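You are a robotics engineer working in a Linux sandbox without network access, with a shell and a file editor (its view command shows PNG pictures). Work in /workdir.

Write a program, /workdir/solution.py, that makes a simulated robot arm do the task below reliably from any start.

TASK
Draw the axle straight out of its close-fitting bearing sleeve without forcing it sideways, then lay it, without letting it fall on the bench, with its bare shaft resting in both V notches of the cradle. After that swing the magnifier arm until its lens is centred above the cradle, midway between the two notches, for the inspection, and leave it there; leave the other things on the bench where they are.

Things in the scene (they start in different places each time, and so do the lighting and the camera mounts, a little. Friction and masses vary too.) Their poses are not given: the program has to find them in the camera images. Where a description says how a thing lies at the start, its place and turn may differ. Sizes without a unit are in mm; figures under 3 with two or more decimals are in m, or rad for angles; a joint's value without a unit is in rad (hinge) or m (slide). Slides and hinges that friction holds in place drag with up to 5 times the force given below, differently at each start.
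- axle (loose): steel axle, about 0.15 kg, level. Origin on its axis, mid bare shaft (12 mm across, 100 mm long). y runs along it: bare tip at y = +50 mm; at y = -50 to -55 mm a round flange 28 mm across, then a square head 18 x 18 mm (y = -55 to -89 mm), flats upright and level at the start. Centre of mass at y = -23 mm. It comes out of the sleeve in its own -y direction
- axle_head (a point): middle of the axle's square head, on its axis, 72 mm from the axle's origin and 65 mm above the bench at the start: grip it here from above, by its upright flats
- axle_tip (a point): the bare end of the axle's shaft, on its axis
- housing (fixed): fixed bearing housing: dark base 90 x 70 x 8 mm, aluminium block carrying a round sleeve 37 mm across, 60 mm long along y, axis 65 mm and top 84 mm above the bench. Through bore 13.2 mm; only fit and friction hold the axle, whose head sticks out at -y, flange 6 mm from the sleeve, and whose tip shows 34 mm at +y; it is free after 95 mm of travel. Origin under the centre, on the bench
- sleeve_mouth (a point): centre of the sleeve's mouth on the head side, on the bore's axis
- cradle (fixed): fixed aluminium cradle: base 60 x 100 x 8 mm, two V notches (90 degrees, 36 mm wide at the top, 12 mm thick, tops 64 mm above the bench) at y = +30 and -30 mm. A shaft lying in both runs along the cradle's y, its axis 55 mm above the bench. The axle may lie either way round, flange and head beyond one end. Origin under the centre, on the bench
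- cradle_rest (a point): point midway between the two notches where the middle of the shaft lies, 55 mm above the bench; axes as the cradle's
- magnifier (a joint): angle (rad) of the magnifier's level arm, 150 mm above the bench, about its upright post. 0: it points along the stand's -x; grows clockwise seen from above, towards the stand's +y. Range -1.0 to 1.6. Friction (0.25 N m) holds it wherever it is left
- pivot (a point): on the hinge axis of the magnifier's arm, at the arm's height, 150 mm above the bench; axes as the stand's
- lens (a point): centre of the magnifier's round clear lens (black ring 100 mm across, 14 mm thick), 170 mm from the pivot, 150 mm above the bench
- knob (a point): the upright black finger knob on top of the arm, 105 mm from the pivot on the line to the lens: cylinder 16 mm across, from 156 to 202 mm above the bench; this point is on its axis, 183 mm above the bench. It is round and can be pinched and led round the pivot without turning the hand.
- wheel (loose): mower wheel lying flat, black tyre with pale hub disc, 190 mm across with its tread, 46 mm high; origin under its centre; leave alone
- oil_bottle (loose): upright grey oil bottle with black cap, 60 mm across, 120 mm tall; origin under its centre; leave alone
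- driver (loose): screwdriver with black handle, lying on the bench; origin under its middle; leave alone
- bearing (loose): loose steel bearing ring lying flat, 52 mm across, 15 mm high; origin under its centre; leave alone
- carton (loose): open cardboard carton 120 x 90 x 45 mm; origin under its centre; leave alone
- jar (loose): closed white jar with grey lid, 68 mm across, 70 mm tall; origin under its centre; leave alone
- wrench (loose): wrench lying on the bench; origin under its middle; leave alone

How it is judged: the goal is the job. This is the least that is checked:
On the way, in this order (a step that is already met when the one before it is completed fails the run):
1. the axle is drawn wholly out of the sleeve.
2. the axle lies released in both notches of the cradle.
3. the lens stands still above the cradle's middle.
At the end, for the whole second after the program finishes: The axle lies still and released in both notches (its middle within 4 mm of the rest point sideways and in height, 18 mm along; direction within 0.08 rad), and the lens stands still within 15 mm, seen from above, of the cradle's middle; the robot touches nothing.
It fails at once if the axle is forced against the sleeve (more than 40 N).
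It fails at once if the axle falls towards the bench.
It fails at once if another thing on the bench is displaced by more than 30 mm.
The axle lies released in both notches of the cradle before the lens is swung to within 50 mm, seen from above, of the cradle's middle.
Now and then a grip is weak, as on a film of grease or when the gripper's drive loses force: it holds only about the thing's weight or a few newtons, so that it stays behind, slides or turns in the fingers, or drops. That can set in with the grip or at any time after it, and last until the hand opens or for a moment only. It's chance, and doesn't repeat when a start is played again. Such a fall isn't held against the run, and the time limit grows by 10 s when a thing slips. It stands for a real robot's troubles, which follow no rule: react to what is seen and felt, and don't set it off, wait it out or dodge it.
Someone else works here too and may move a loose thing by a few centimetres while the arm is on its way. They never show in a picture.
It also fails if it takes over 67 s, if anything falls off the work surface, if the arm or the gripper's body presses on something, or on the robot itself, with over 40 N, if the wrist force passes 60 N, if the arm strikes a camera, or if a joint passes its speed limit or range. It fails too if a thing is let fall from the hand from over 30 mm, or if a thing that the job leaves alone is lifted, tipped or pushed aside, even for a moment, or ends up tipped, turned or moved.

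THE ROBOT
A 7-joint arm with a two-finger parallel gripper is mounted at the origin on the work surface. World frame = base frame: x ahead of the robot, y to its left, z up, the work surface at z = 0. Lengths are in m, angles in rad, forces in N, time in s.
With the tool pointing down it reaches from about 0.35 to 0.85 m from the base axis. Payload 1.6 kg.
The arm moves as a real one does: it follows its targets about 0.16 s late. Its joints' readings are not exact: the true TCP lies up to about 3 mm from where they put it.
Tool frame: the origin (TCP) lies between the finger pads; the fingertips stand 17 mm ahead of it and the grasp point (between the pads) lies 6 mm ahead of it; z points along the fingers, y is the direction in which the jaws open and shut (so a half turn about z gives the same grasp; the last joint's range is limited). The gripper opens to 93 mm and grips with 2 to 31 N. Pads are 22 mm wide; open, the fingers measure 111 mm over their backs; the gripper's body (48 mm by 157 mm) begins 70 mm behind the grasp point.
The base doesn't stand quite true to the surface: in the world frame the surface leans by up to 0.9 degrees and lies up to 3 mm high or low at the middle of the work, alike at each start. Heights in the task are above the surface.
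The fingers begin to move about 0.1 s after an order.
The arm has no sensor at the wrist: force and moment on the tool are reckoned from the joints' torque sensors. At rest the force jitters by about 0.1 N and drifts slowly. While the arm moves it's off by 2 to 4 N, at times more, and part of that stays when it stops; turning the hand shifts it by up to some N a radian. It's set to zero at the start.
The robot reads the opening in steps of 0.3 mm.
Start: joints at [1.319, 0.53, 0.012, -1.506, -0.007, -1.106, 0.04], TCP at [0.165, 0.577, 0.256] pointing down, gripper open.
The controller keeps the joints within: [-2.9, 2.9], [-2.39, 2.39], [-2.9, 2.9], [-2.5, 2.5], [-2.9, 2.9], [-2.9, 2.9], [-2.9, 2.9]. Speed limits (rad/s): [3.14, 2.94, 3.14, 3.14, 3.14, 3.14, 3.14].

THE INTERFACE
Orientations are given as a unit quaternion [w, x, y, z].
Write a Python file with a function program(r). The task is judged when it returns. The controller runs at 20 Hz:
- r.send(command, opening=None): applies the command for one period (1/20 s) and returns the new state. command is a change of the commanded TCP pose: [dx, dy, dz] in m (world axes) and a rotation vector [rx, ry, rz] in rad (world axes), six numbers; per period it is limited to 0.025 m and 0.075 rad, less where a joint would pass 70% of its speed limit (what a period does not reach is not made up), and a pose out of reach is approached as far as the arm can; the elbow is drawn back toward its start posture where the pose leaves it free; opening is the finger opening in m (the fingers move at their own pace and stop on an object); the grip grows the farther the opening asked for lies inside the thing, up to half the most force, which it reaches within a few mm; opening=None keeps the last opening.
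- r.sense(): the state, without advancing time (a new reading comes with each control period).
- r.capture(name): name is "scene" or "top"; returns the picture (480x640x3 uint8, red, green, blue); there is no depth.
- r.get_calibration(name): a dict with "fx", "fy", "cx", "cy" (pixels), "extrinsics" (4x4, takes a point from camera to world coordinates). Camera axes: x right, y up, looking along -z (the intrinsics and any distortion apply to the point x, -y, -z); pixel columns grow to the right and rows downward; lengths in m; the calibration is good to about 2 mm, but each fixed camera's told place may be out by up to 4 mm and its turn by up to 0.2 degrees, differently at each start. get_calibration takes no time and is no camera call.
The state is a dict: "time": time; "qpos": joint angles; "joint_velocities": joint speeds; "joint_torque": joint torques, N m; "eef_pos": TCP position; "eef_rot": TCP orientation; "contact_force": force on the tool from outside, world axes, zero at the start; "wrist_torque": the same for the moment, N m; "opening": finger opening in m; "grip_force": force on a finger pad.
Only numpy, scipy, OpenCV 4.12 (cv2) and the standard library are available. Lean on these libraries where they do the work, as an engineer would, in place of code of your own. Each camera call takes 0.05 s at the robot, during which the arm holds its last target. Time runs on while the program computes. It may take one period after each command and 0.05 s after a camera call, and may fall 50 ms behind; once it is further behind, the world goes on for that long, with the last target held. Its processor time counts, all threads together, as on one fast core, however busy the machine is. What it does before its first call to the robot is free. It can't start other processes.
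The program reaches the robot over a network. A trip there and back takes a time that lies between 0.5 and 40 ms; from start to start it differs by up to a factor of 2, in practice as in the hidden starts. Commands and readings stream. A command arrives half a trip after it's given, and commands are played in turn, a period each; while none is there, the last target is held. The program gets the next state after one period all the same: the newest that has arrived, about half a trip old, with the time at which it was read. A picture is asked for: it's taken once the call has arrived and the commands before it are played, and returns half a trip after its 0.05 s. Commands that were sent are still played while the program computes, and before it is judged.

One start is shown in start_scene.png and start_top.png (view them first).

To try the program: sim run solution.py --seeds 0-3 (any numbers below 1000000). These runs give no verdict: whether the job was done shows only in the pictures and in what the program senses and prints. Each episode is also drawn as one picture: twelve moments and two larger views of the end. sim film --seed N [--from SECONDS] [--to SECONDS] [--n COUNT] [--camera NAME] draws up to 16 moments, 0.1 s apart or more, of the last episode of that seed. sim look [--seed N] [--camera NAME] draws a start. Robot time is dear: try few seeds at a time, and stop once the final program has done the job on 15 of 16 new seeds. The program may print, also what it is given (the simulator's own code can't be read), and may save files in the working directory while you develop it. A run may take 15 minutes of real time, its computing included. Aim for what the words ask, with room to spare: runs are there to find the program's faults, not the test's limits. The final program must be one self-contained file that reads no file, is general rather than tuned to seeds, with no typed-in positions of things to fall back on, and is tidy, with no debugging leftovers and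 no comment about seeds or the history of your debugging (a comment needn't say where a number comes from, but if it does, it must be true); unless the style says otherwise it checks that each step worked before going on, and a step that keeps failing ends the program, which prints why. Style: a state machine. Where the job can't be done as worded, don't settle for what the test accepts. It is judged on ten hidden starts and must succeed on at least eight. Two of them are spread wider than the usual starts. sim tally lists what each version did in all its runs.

View /workdir/start_scene.png

View /workdir/start_top.png

```bash
cd /workdir; ls -la; sim --help; sim run --help; sim look --help; sim film --help; python3 -c "import cv2,scipy,numpy;print(cv2.__version__,scipy.__version__,numpy.__version__)"; nproc
```

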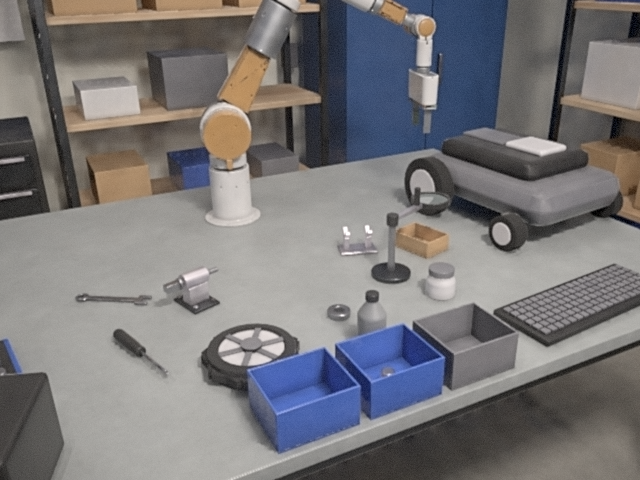

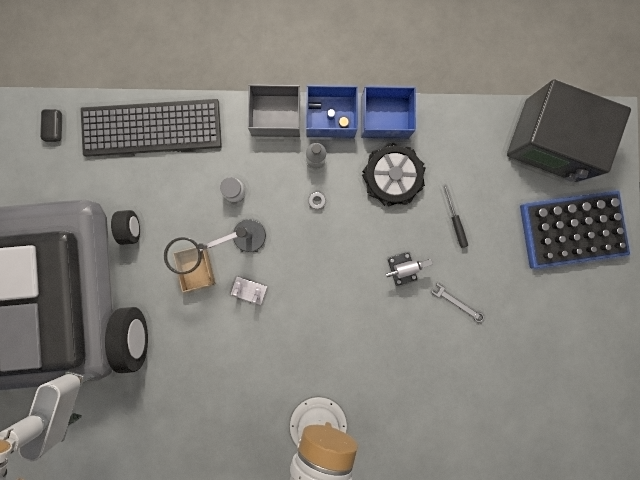

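```text
total 816
drwxr-xr-x  3 agent agent   4096 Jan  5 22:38 .
drwxr-xr-x 23 root  root    4096 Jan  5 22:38 ..
drwxr-xr-x  2 agent agent   4096 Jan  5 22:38 pics
-rw-r--r--  1 agent agent 446340 Jan  1  1970 start_scene.png
-rw-r--r--  1 agent agent 374061 Jan  1  1970 start_top.png
usage: sim [-h] {run,look,film,tally} ...

positional arguments:
  {run,look,film,tally}

options:
  -h, --help            show this help message and exit
usage: sim run [-h] [--seeds SEEDS] [--film] program

positional arguments:
  program

options:
  -h, --help     show this help message and exit
  --seeds SEEDS
  --film
usage: sim look [-h] [--seed SEED] [--camera CAMERA]

options:
  -h, --help       show this help message and exit
  --seed SEED
  --camera CAMERA
usage: sim film [-h] [--seed SEED] [--from START] [--to STOP] [--n N]
                [--camera CAMERA]

options:
  -h, --help       show this help message and exit
  --seed SEED
  --from START
  --to STOP
  --n N
  --camera CAMERA
4.12.0 1.16.1 2.3.5
4
```

```bash
cd /workdir; mkdir -p data; cat > grab.py <<'E'
import numpy as np, cv2, pickle, time, os
def program(r):
    d={'cal':{n:r.get_calibration(n) for n in('scene','top')},'s':r.sense()}
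    for n in('scene','top'): d[n]=[r.capture(n) for _ in range(4)]
    k=len([f for f in os.listdir('data') if f.startswith('g')])
    pickle.dump(d,open('data/g%d_%d.pkl'%(k,int(d['top'][0].sum())%1000),'wb'))
    print(k,int(d['top'][0].sum())%1000,d['cal'],d['s'],r.sense()['time'])
E
time sim run grab.py --seeds 0-1; ls data pics; time sim look --seed 2; sim tally
```

```text
seed 0: ran (1.73 s)
  peaks (forces smoothed over 0.04 s; joint_speed as a share of its limit): {'wrist_N': 0.01, 'joint_speed': 0.0}
  printed:
    1 690 {'scene': {'fx': 610.788975580232, 'fy': 610.788975580232, 'cx': 319.54254330307924, 'cy': 243.35658923362294, 'extrinsics': array([[ 0.45630689, -0.38532819,  0.80206372,  1.68717278],
           [ 0.88975265,  0.18629163, -0.41669612, -0.55742166],
           [ 0.011147  ,  0.90377963,  0.42785293,  0.72755085],
           [ 0.        ,  0.        ,  0.        ,  1.        ]])}, 'top': {'fx': 414.87913182981094, 'fy': 414.87913182981094, 'cx': 315.5640403652786, 'cy': 242.60018587396917, 'extrinsics': array([[-0.00593077,  0.99748205, -0.07067091,  0.48722668],
           [-0.99997572, -0.00617443, -0.00322977,  0.01023504],
           [-0.00365799,  0.07065004,  0.99749446,  1.26703825],
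           [ 0.        ,  0.        ,  0.        ,  1.        ]])}} {'time': 0.0, 'qpos': array([ 1.31918567,  0.53068079,  0.01188761, -1.50616299, -0.0065862 ,
           -1.10614625,  0.04041929]), 'joint_velocities': array([-1.12386596e-03, -4.04489402e-04, -9.93631974e-04,  3.21509091e-05,
            6.40466426e-04,  1.81228037e-03, -1.55559032e-05]), 'joint_torque': array([ 6.41768268e-02, -2.95283333e+01, -1.21531184e+00,  8.59197005e+00,
           -4.13825954e-01,  6.57823268e-03,  6.76927488e-02]), 'eef_pos': array([0.16499458, 0.57657635, 0.25486015]), 'eef_rot': array([ 3.78878621e-04,  7.98504428e-01,  6.01988549e-01, -5.67014900e-04]), 'contact_force': array([0., 0., 0.]), 'wrist_torque': array([-0.00392745, -0.00254042, -0.00590751]), 'grip_force': 0.0, 'opening': 0.093236} 0.4333
seed 1: ran (1.72 s)
  peaks (forces smoothed over 0.04 s; joint_speed as a share of its limit): {'wrist_N': 0.01, 'joint_speed': 0.0}
  printed:
    0 749 {'scene': {'fx': 610.788975580232, 'fy': 610.788975580232, 'cx': 319.54254330307924, 'cy': 243.35658923362294, 'extrinsics': array([[ 0.47192414, -0.36400772,  0.80298567,  1.68927122],
           [ 0.88150038,  0.17865617, -0.43708014, -0.57920293],
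           [ 0.0156422 ,  0.91410084,  0.4051851 ,  0.6909712 ],
           [ 0.        ,  0.        ,  0.        ,  1.        ]])}, 'top': {'fx': 414.87913182981094, 'fy': 414.87913182981094, 'cx': 315.5640403652786, 'cy': 242.60018587396917, 'extrinsics': array([[-0.02019987,  0.99655599, -0.08042461,  0.47208866],
           [-0.99977171, -0.02069426, -0.00531837,  0.01991827],
           [-0.00696438,  0.08029882,  0.99674651,  1.28967316],
           [ 0.        ,  0.        ,  0.        ,  1.        ]])}} {'time': 0.0, 'qpos': array([ 1.31919796,  0.53069206,  0.01187047, -1.50617523, -0.00658273,
           -1.10611374,  0.040395  ]), 'joint_velocities': array([-9.75493480e-04, -2.76764273e-05,  9.42175194e-04,  9.09915223e-04,
            7.67830362e-04,  1.04211137e-03,  2.75132829e-04]), 'joint_torque': array([  0.07405076, -29.45486191,  -1.17999145,   8.67942954,
            -0.34837856,   0.0347964 ,   0.06654238]), 'eef_pos': array([0.16499578, 0.57657814, 0.2548499 ]), 'eef_rot': array([ 3.78134807e-04,  7.98498318e-01,  6.01996659e-01, -5.61871386e-04]), 'contact_force': array([0., 0., 0.]), 'wrist_torque': array([ 0.00582959, -0.01333783,  0.00394613]), 'grip_force': 0.0, 'opening': 0.093236} 0.425
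2 run
data:
g0_749.pkl
g1_690.pkl

pics:
picture: /workdir/pics/look_1.png
version 1, grab.py: 2 runs, on seeds 0-1; peak wrist force 0 N, highest fall 0 mm, largest shift of a thing to be left alone 0 mm
The program as it stands hasn't run.

real	0m4.428s
user	0m0.025s
sys	0m0.013s

real	0m1.737s
user	0m0.021s
sys	0m0.008s
```

View /workdir/pics/look_1.png

```bash
cd /workdir; cat > crop.py <<'E'
import pickle,cv2,numpy as np
ims=[]
for f in ['g1_690','g0_749']:
    d=pickle.load(open('data/%s.pkl'%f,'rb'))
    for n in('scene','top'): print(np.std(np.array(d[n],float),axis=0,ddof=1).mean())
    ims.append(np.hstack([np.mean(d[n],0) for n in('scene','top')]))
cv2.imwrite('v.png',np.vstack(ims)[...,::-1].astype('uint8'))
a=cv2.imread('start_top.png');b=cv2.imread('start_scene.png')
c=lambda im,x,y,s=50:cv2.resize(im[y-s:y+s,x-s:x+s],(600,600),interpolation=cv2.INTER_CUBIC)
cv2.imwrite('v2.png',np.vstack([np.hstack([c(a,408,270,40),c(a,250,290,40),c(a,215,245,60)]),np.hstack([c(b,193,290,40),c(b,357,242,40),c(b,410,235,60)])]))
print(cv2.imread('pics/look_1.png').shape)
E
python3 crop.py
```

View /workdir/v.png

View /workdir/v2.png

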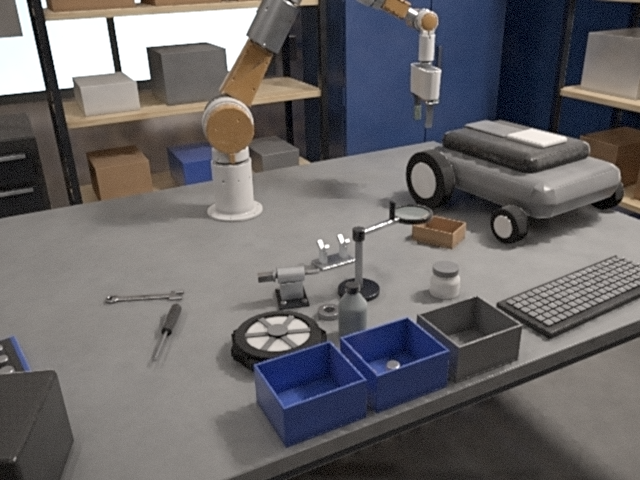

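```text
2.5708731844063375
1.1425348325034044
2.516445922782528
1.1283247721192675
(480, 640, 3)
```

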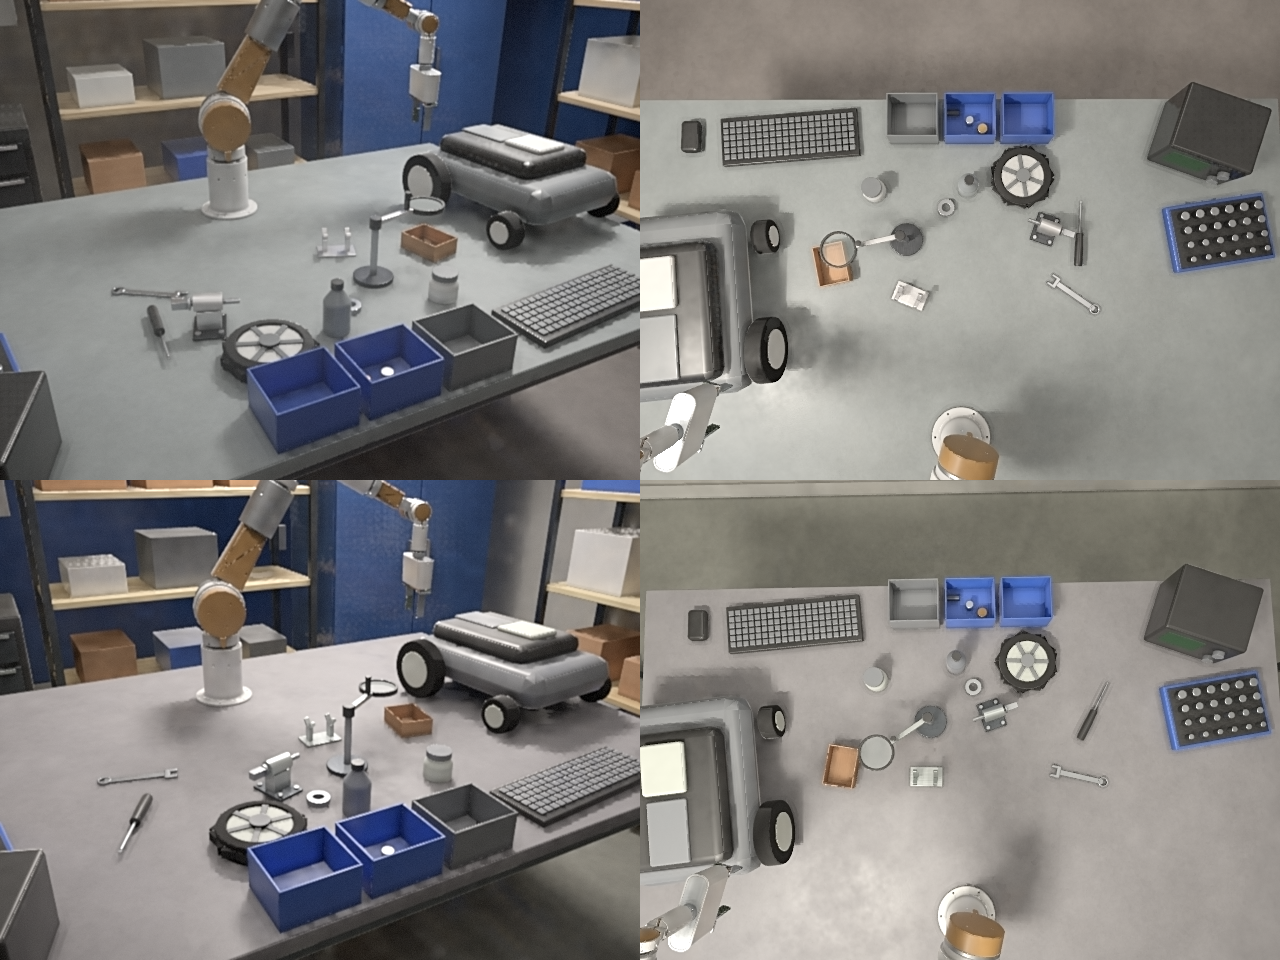

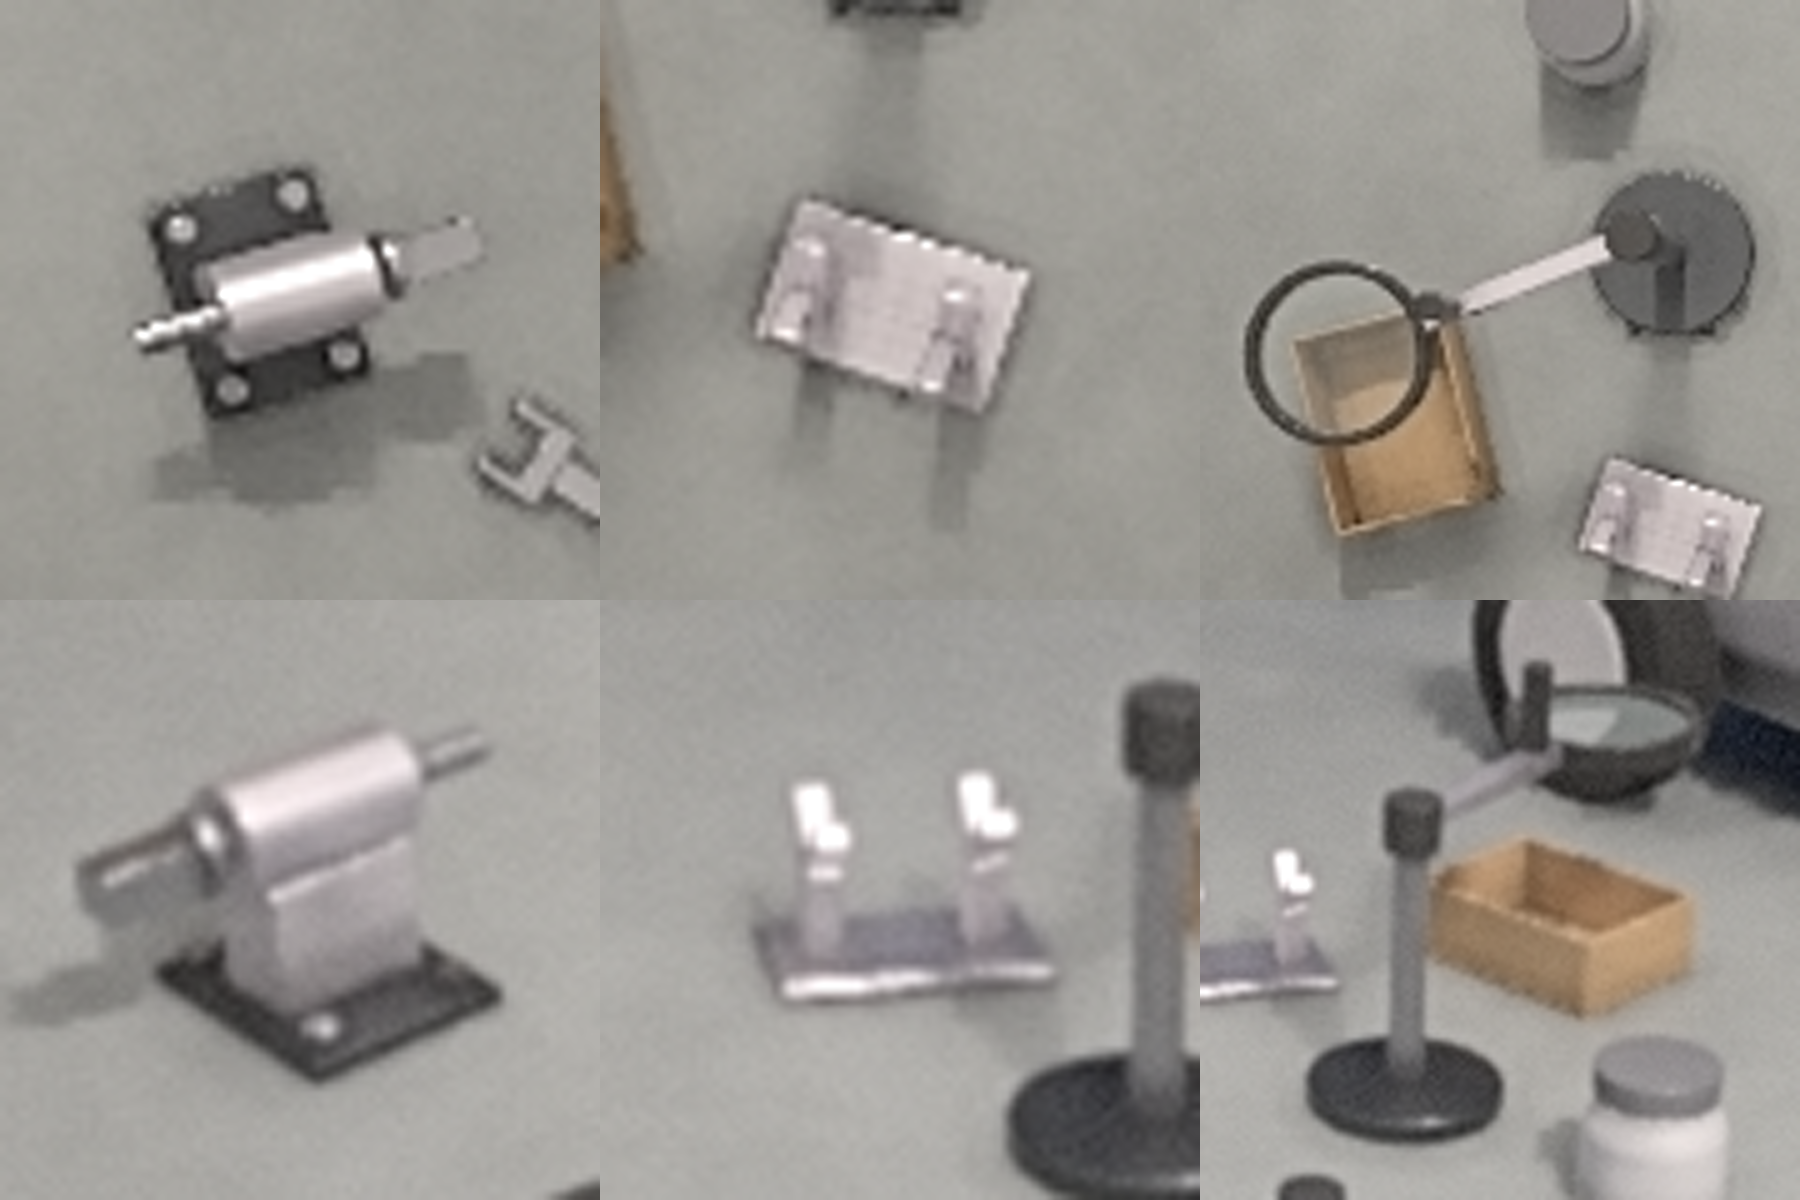

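```bash
cd /workdir; mkdir -p looks; for s in $(seq 0 47); do for c in top scene; do p=$(sim look --seed $s --camera $c | awk '{print $2}'); mv $p looks/${c}_$s.png; done; done; python3 -c "
import cv2,numpy as np
for k in range(2):
  ims=[cv2.imread('looks/top_%d.png'%s)[110:380,120:520] for s in range(24*k,24*k+24)]
  for i,m in enumerate(ims): cv2.putText(m,str(24*k+i),(5,260),0,.6,(0,0,255),2)
  cv2.imwrite('v%d.png'%k,np.vstack([np.hstack(ims[i:i+4]) for i in range(0,24,4)]))
"; sim tally
```

View /workdir/v0.png

View /workdir/v1.png

```text
version 1, grab.py: 2 runs, on seeds 0-1; peak wrist force 0 N, highest fall 0 mm, largest shift of a thing to be left alone 0 mm
The program as it stands hasn't run.
```

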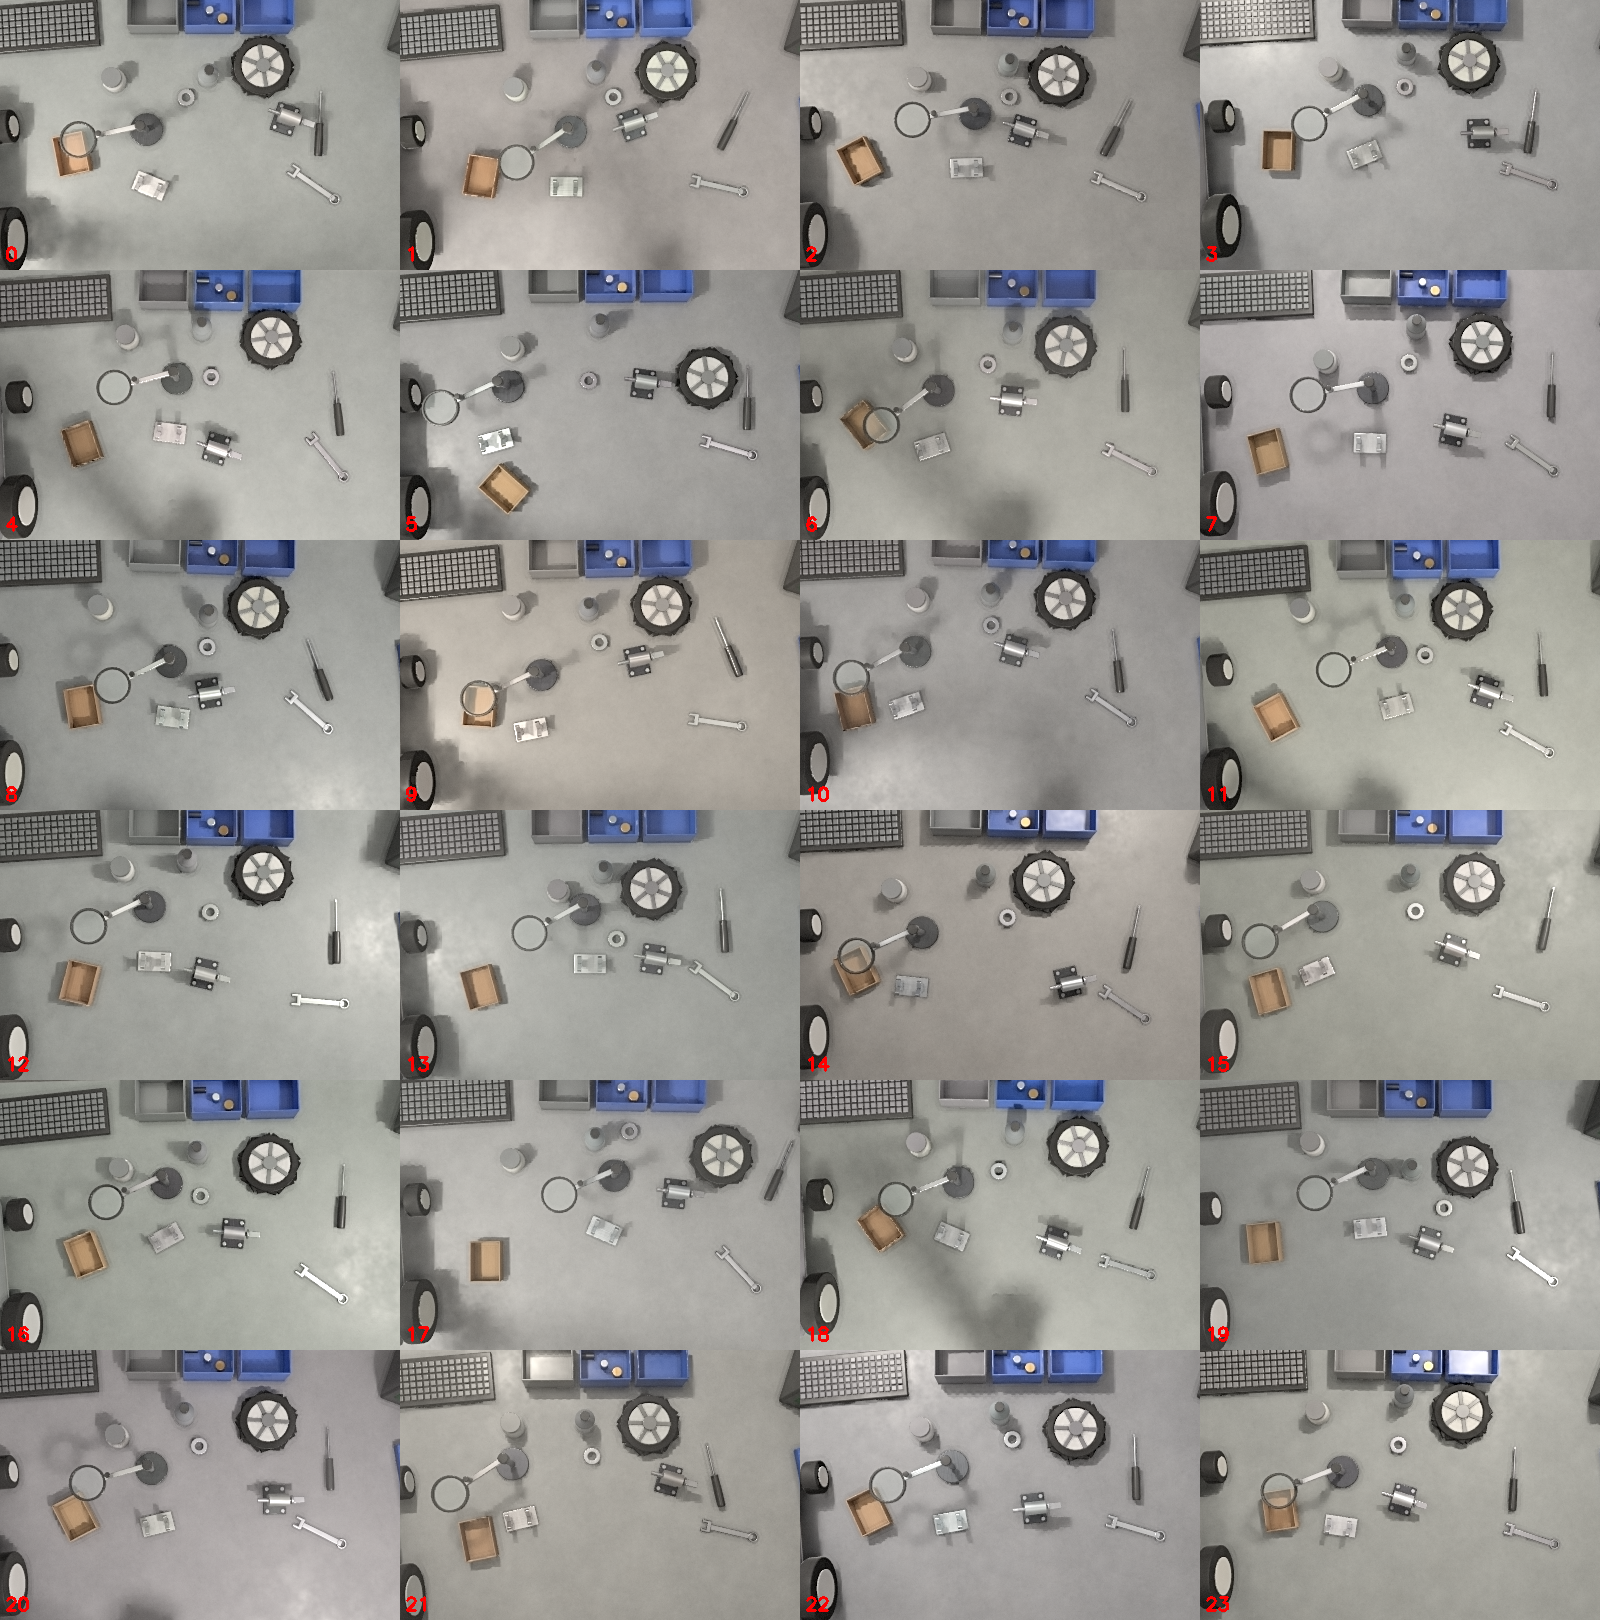

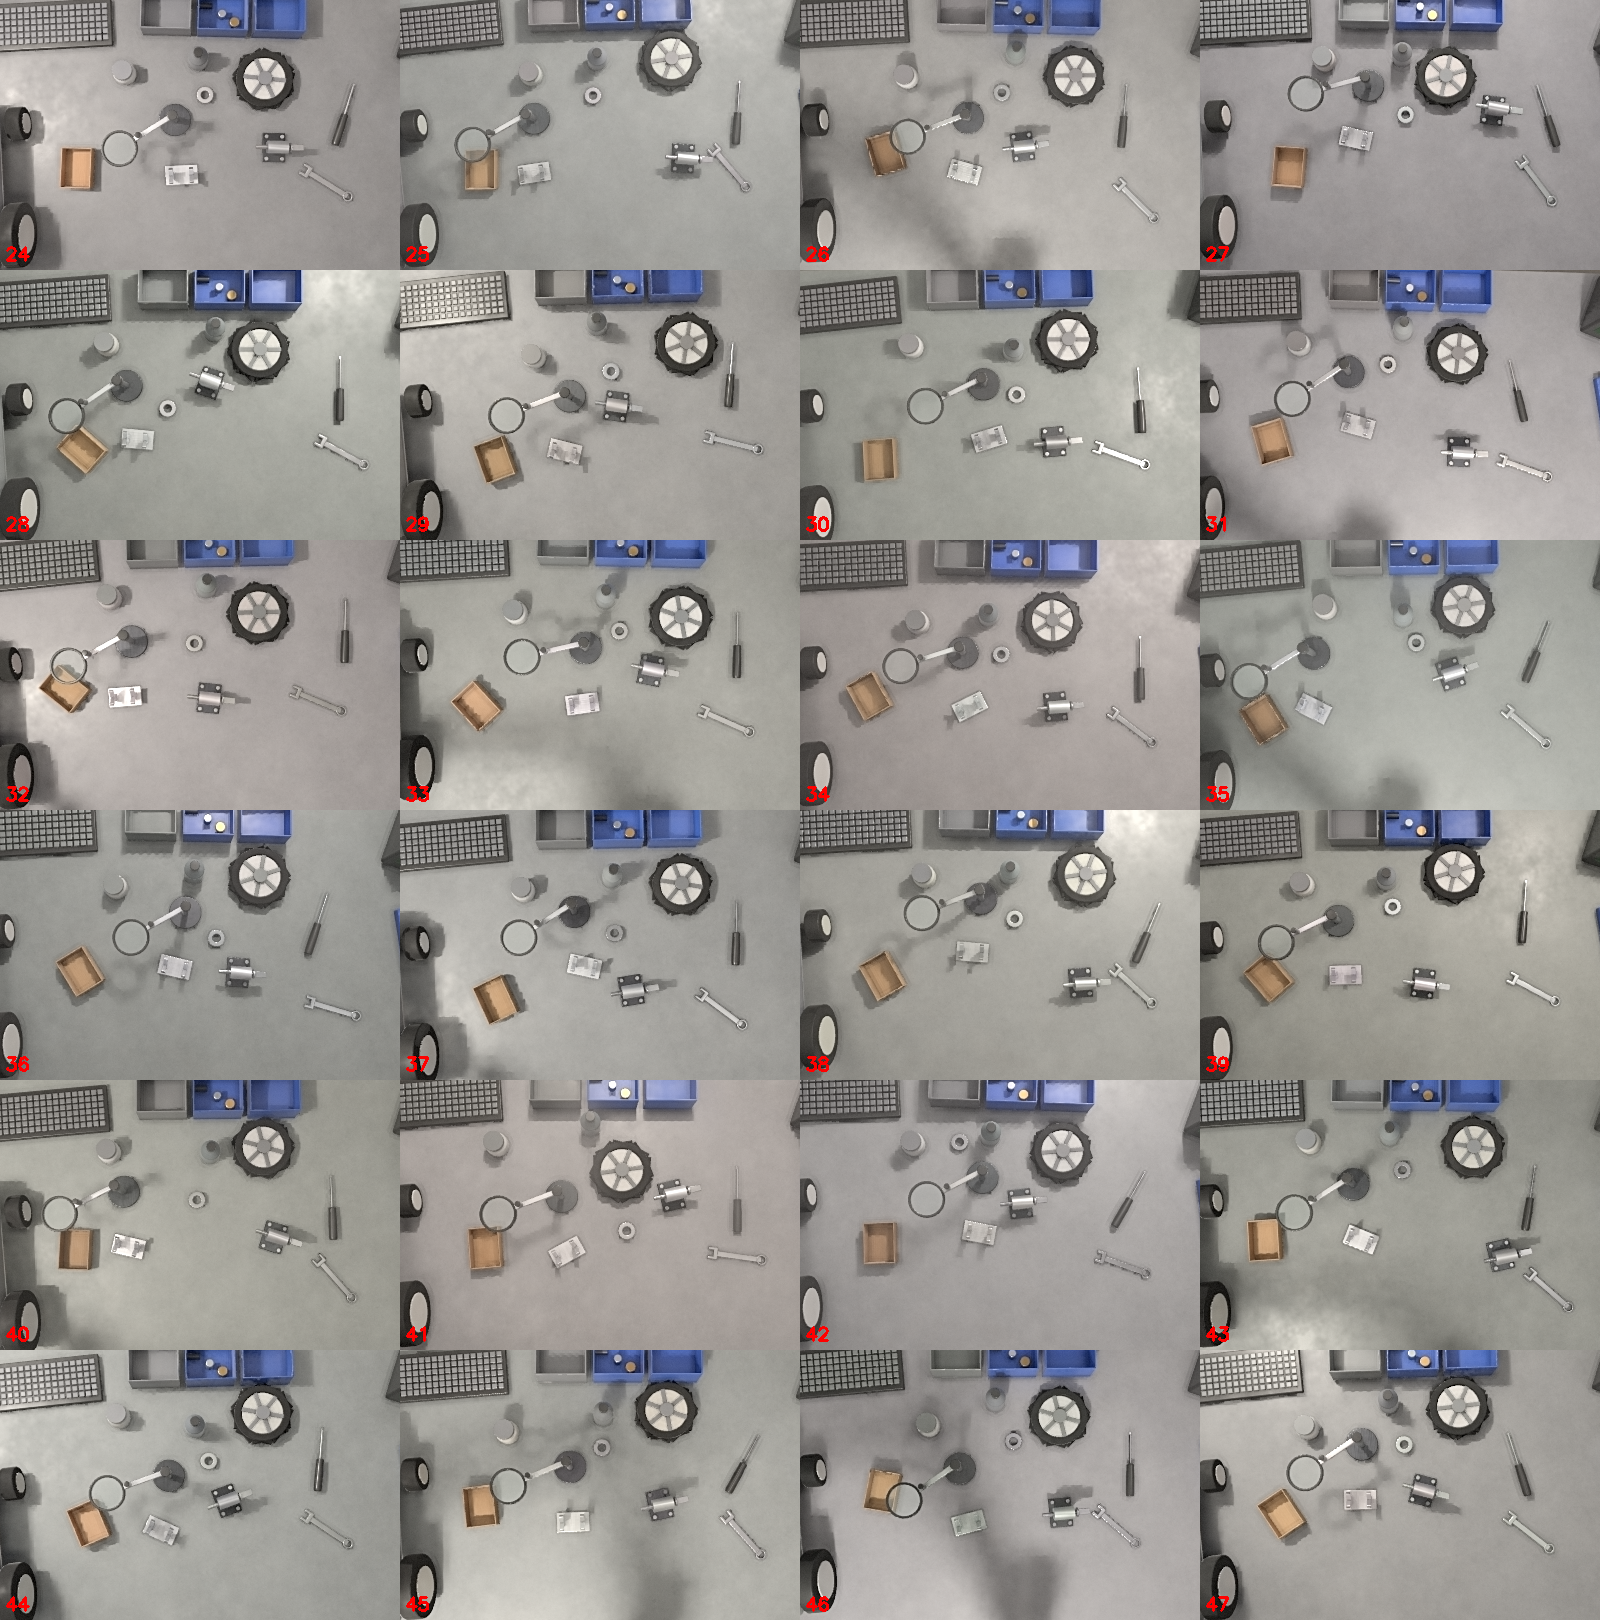

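```bash
cd /workdir; sed -i 's/^    print.*$//' grab.py; for s in 46 14 5 2; do sim run grab.py --seeds $s >/dev/null; done; cat > ident.py <<'E'
import pickle,glob,cv2,numpy as np,os
for f in glob.glob('data/g*.pkl'):
    d=pickle.load(open(f,'rb'))
    e=[np.abs(cv2.imread('looks/top_%d.png'%s)[...,::-1].astype(float)-d['top'][0]).mean() for s in range(48)]
    print(f,np.argmin(e),min(e)); os.rename(f,'data/s%d.pkl'%np.argmin(e))
E
python3 ident.py; python3 -c "
import cv2,numpy as np
ims=[cv2.imread('looks/scene_%d.png'%s)[160:380,110:510] for s in list(range(3,26))+[46]]
cv2.imwrite('v0.png',np.vstack([np.hstack(ims[i:i+4]) for i in range(0,24,4)]))
import pickle
c=lambda im,x,y,s=50:cv2.resize(im[y-s:y+s,x-s:x+s],(600,600),interpolation=cv2.INTER_CUBIC)
a,b=[np.mean(pickle.load(open('data/s%d.pkl'%s,'rb'))['scene'],0)[...,::-1] for s in (0,1)]
cv2.imwrite('v1.png',np.vstack([np.hstack([c(a,208,312,40),c(a,335,243,30),c(a,395,240,60)]),np.hstack([c(b,277,295,40),c(b,320,252,30),c(b,365,247,60)])]))
"
```

View /workdir/v0.png

View /workdir/v1.png

```text
data/g2_308.pkl 46 1.4291341145833334
data/g0_749.pkl 1 1.3405110677083334
data/g3_891.pkl 14 1.5189496527777777
data/g1_690.pkl 0 1.3635416666666667
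data/g5_739.pkl 2 1.4698697916666668
data/g4_869.pkl 5 1.4465993923611111
[ WARN:0@0.454] global loadsave.cpp:1063 imwrite_ Unsupported depth image for selected encoder is fallbacked to CV_8U.
```

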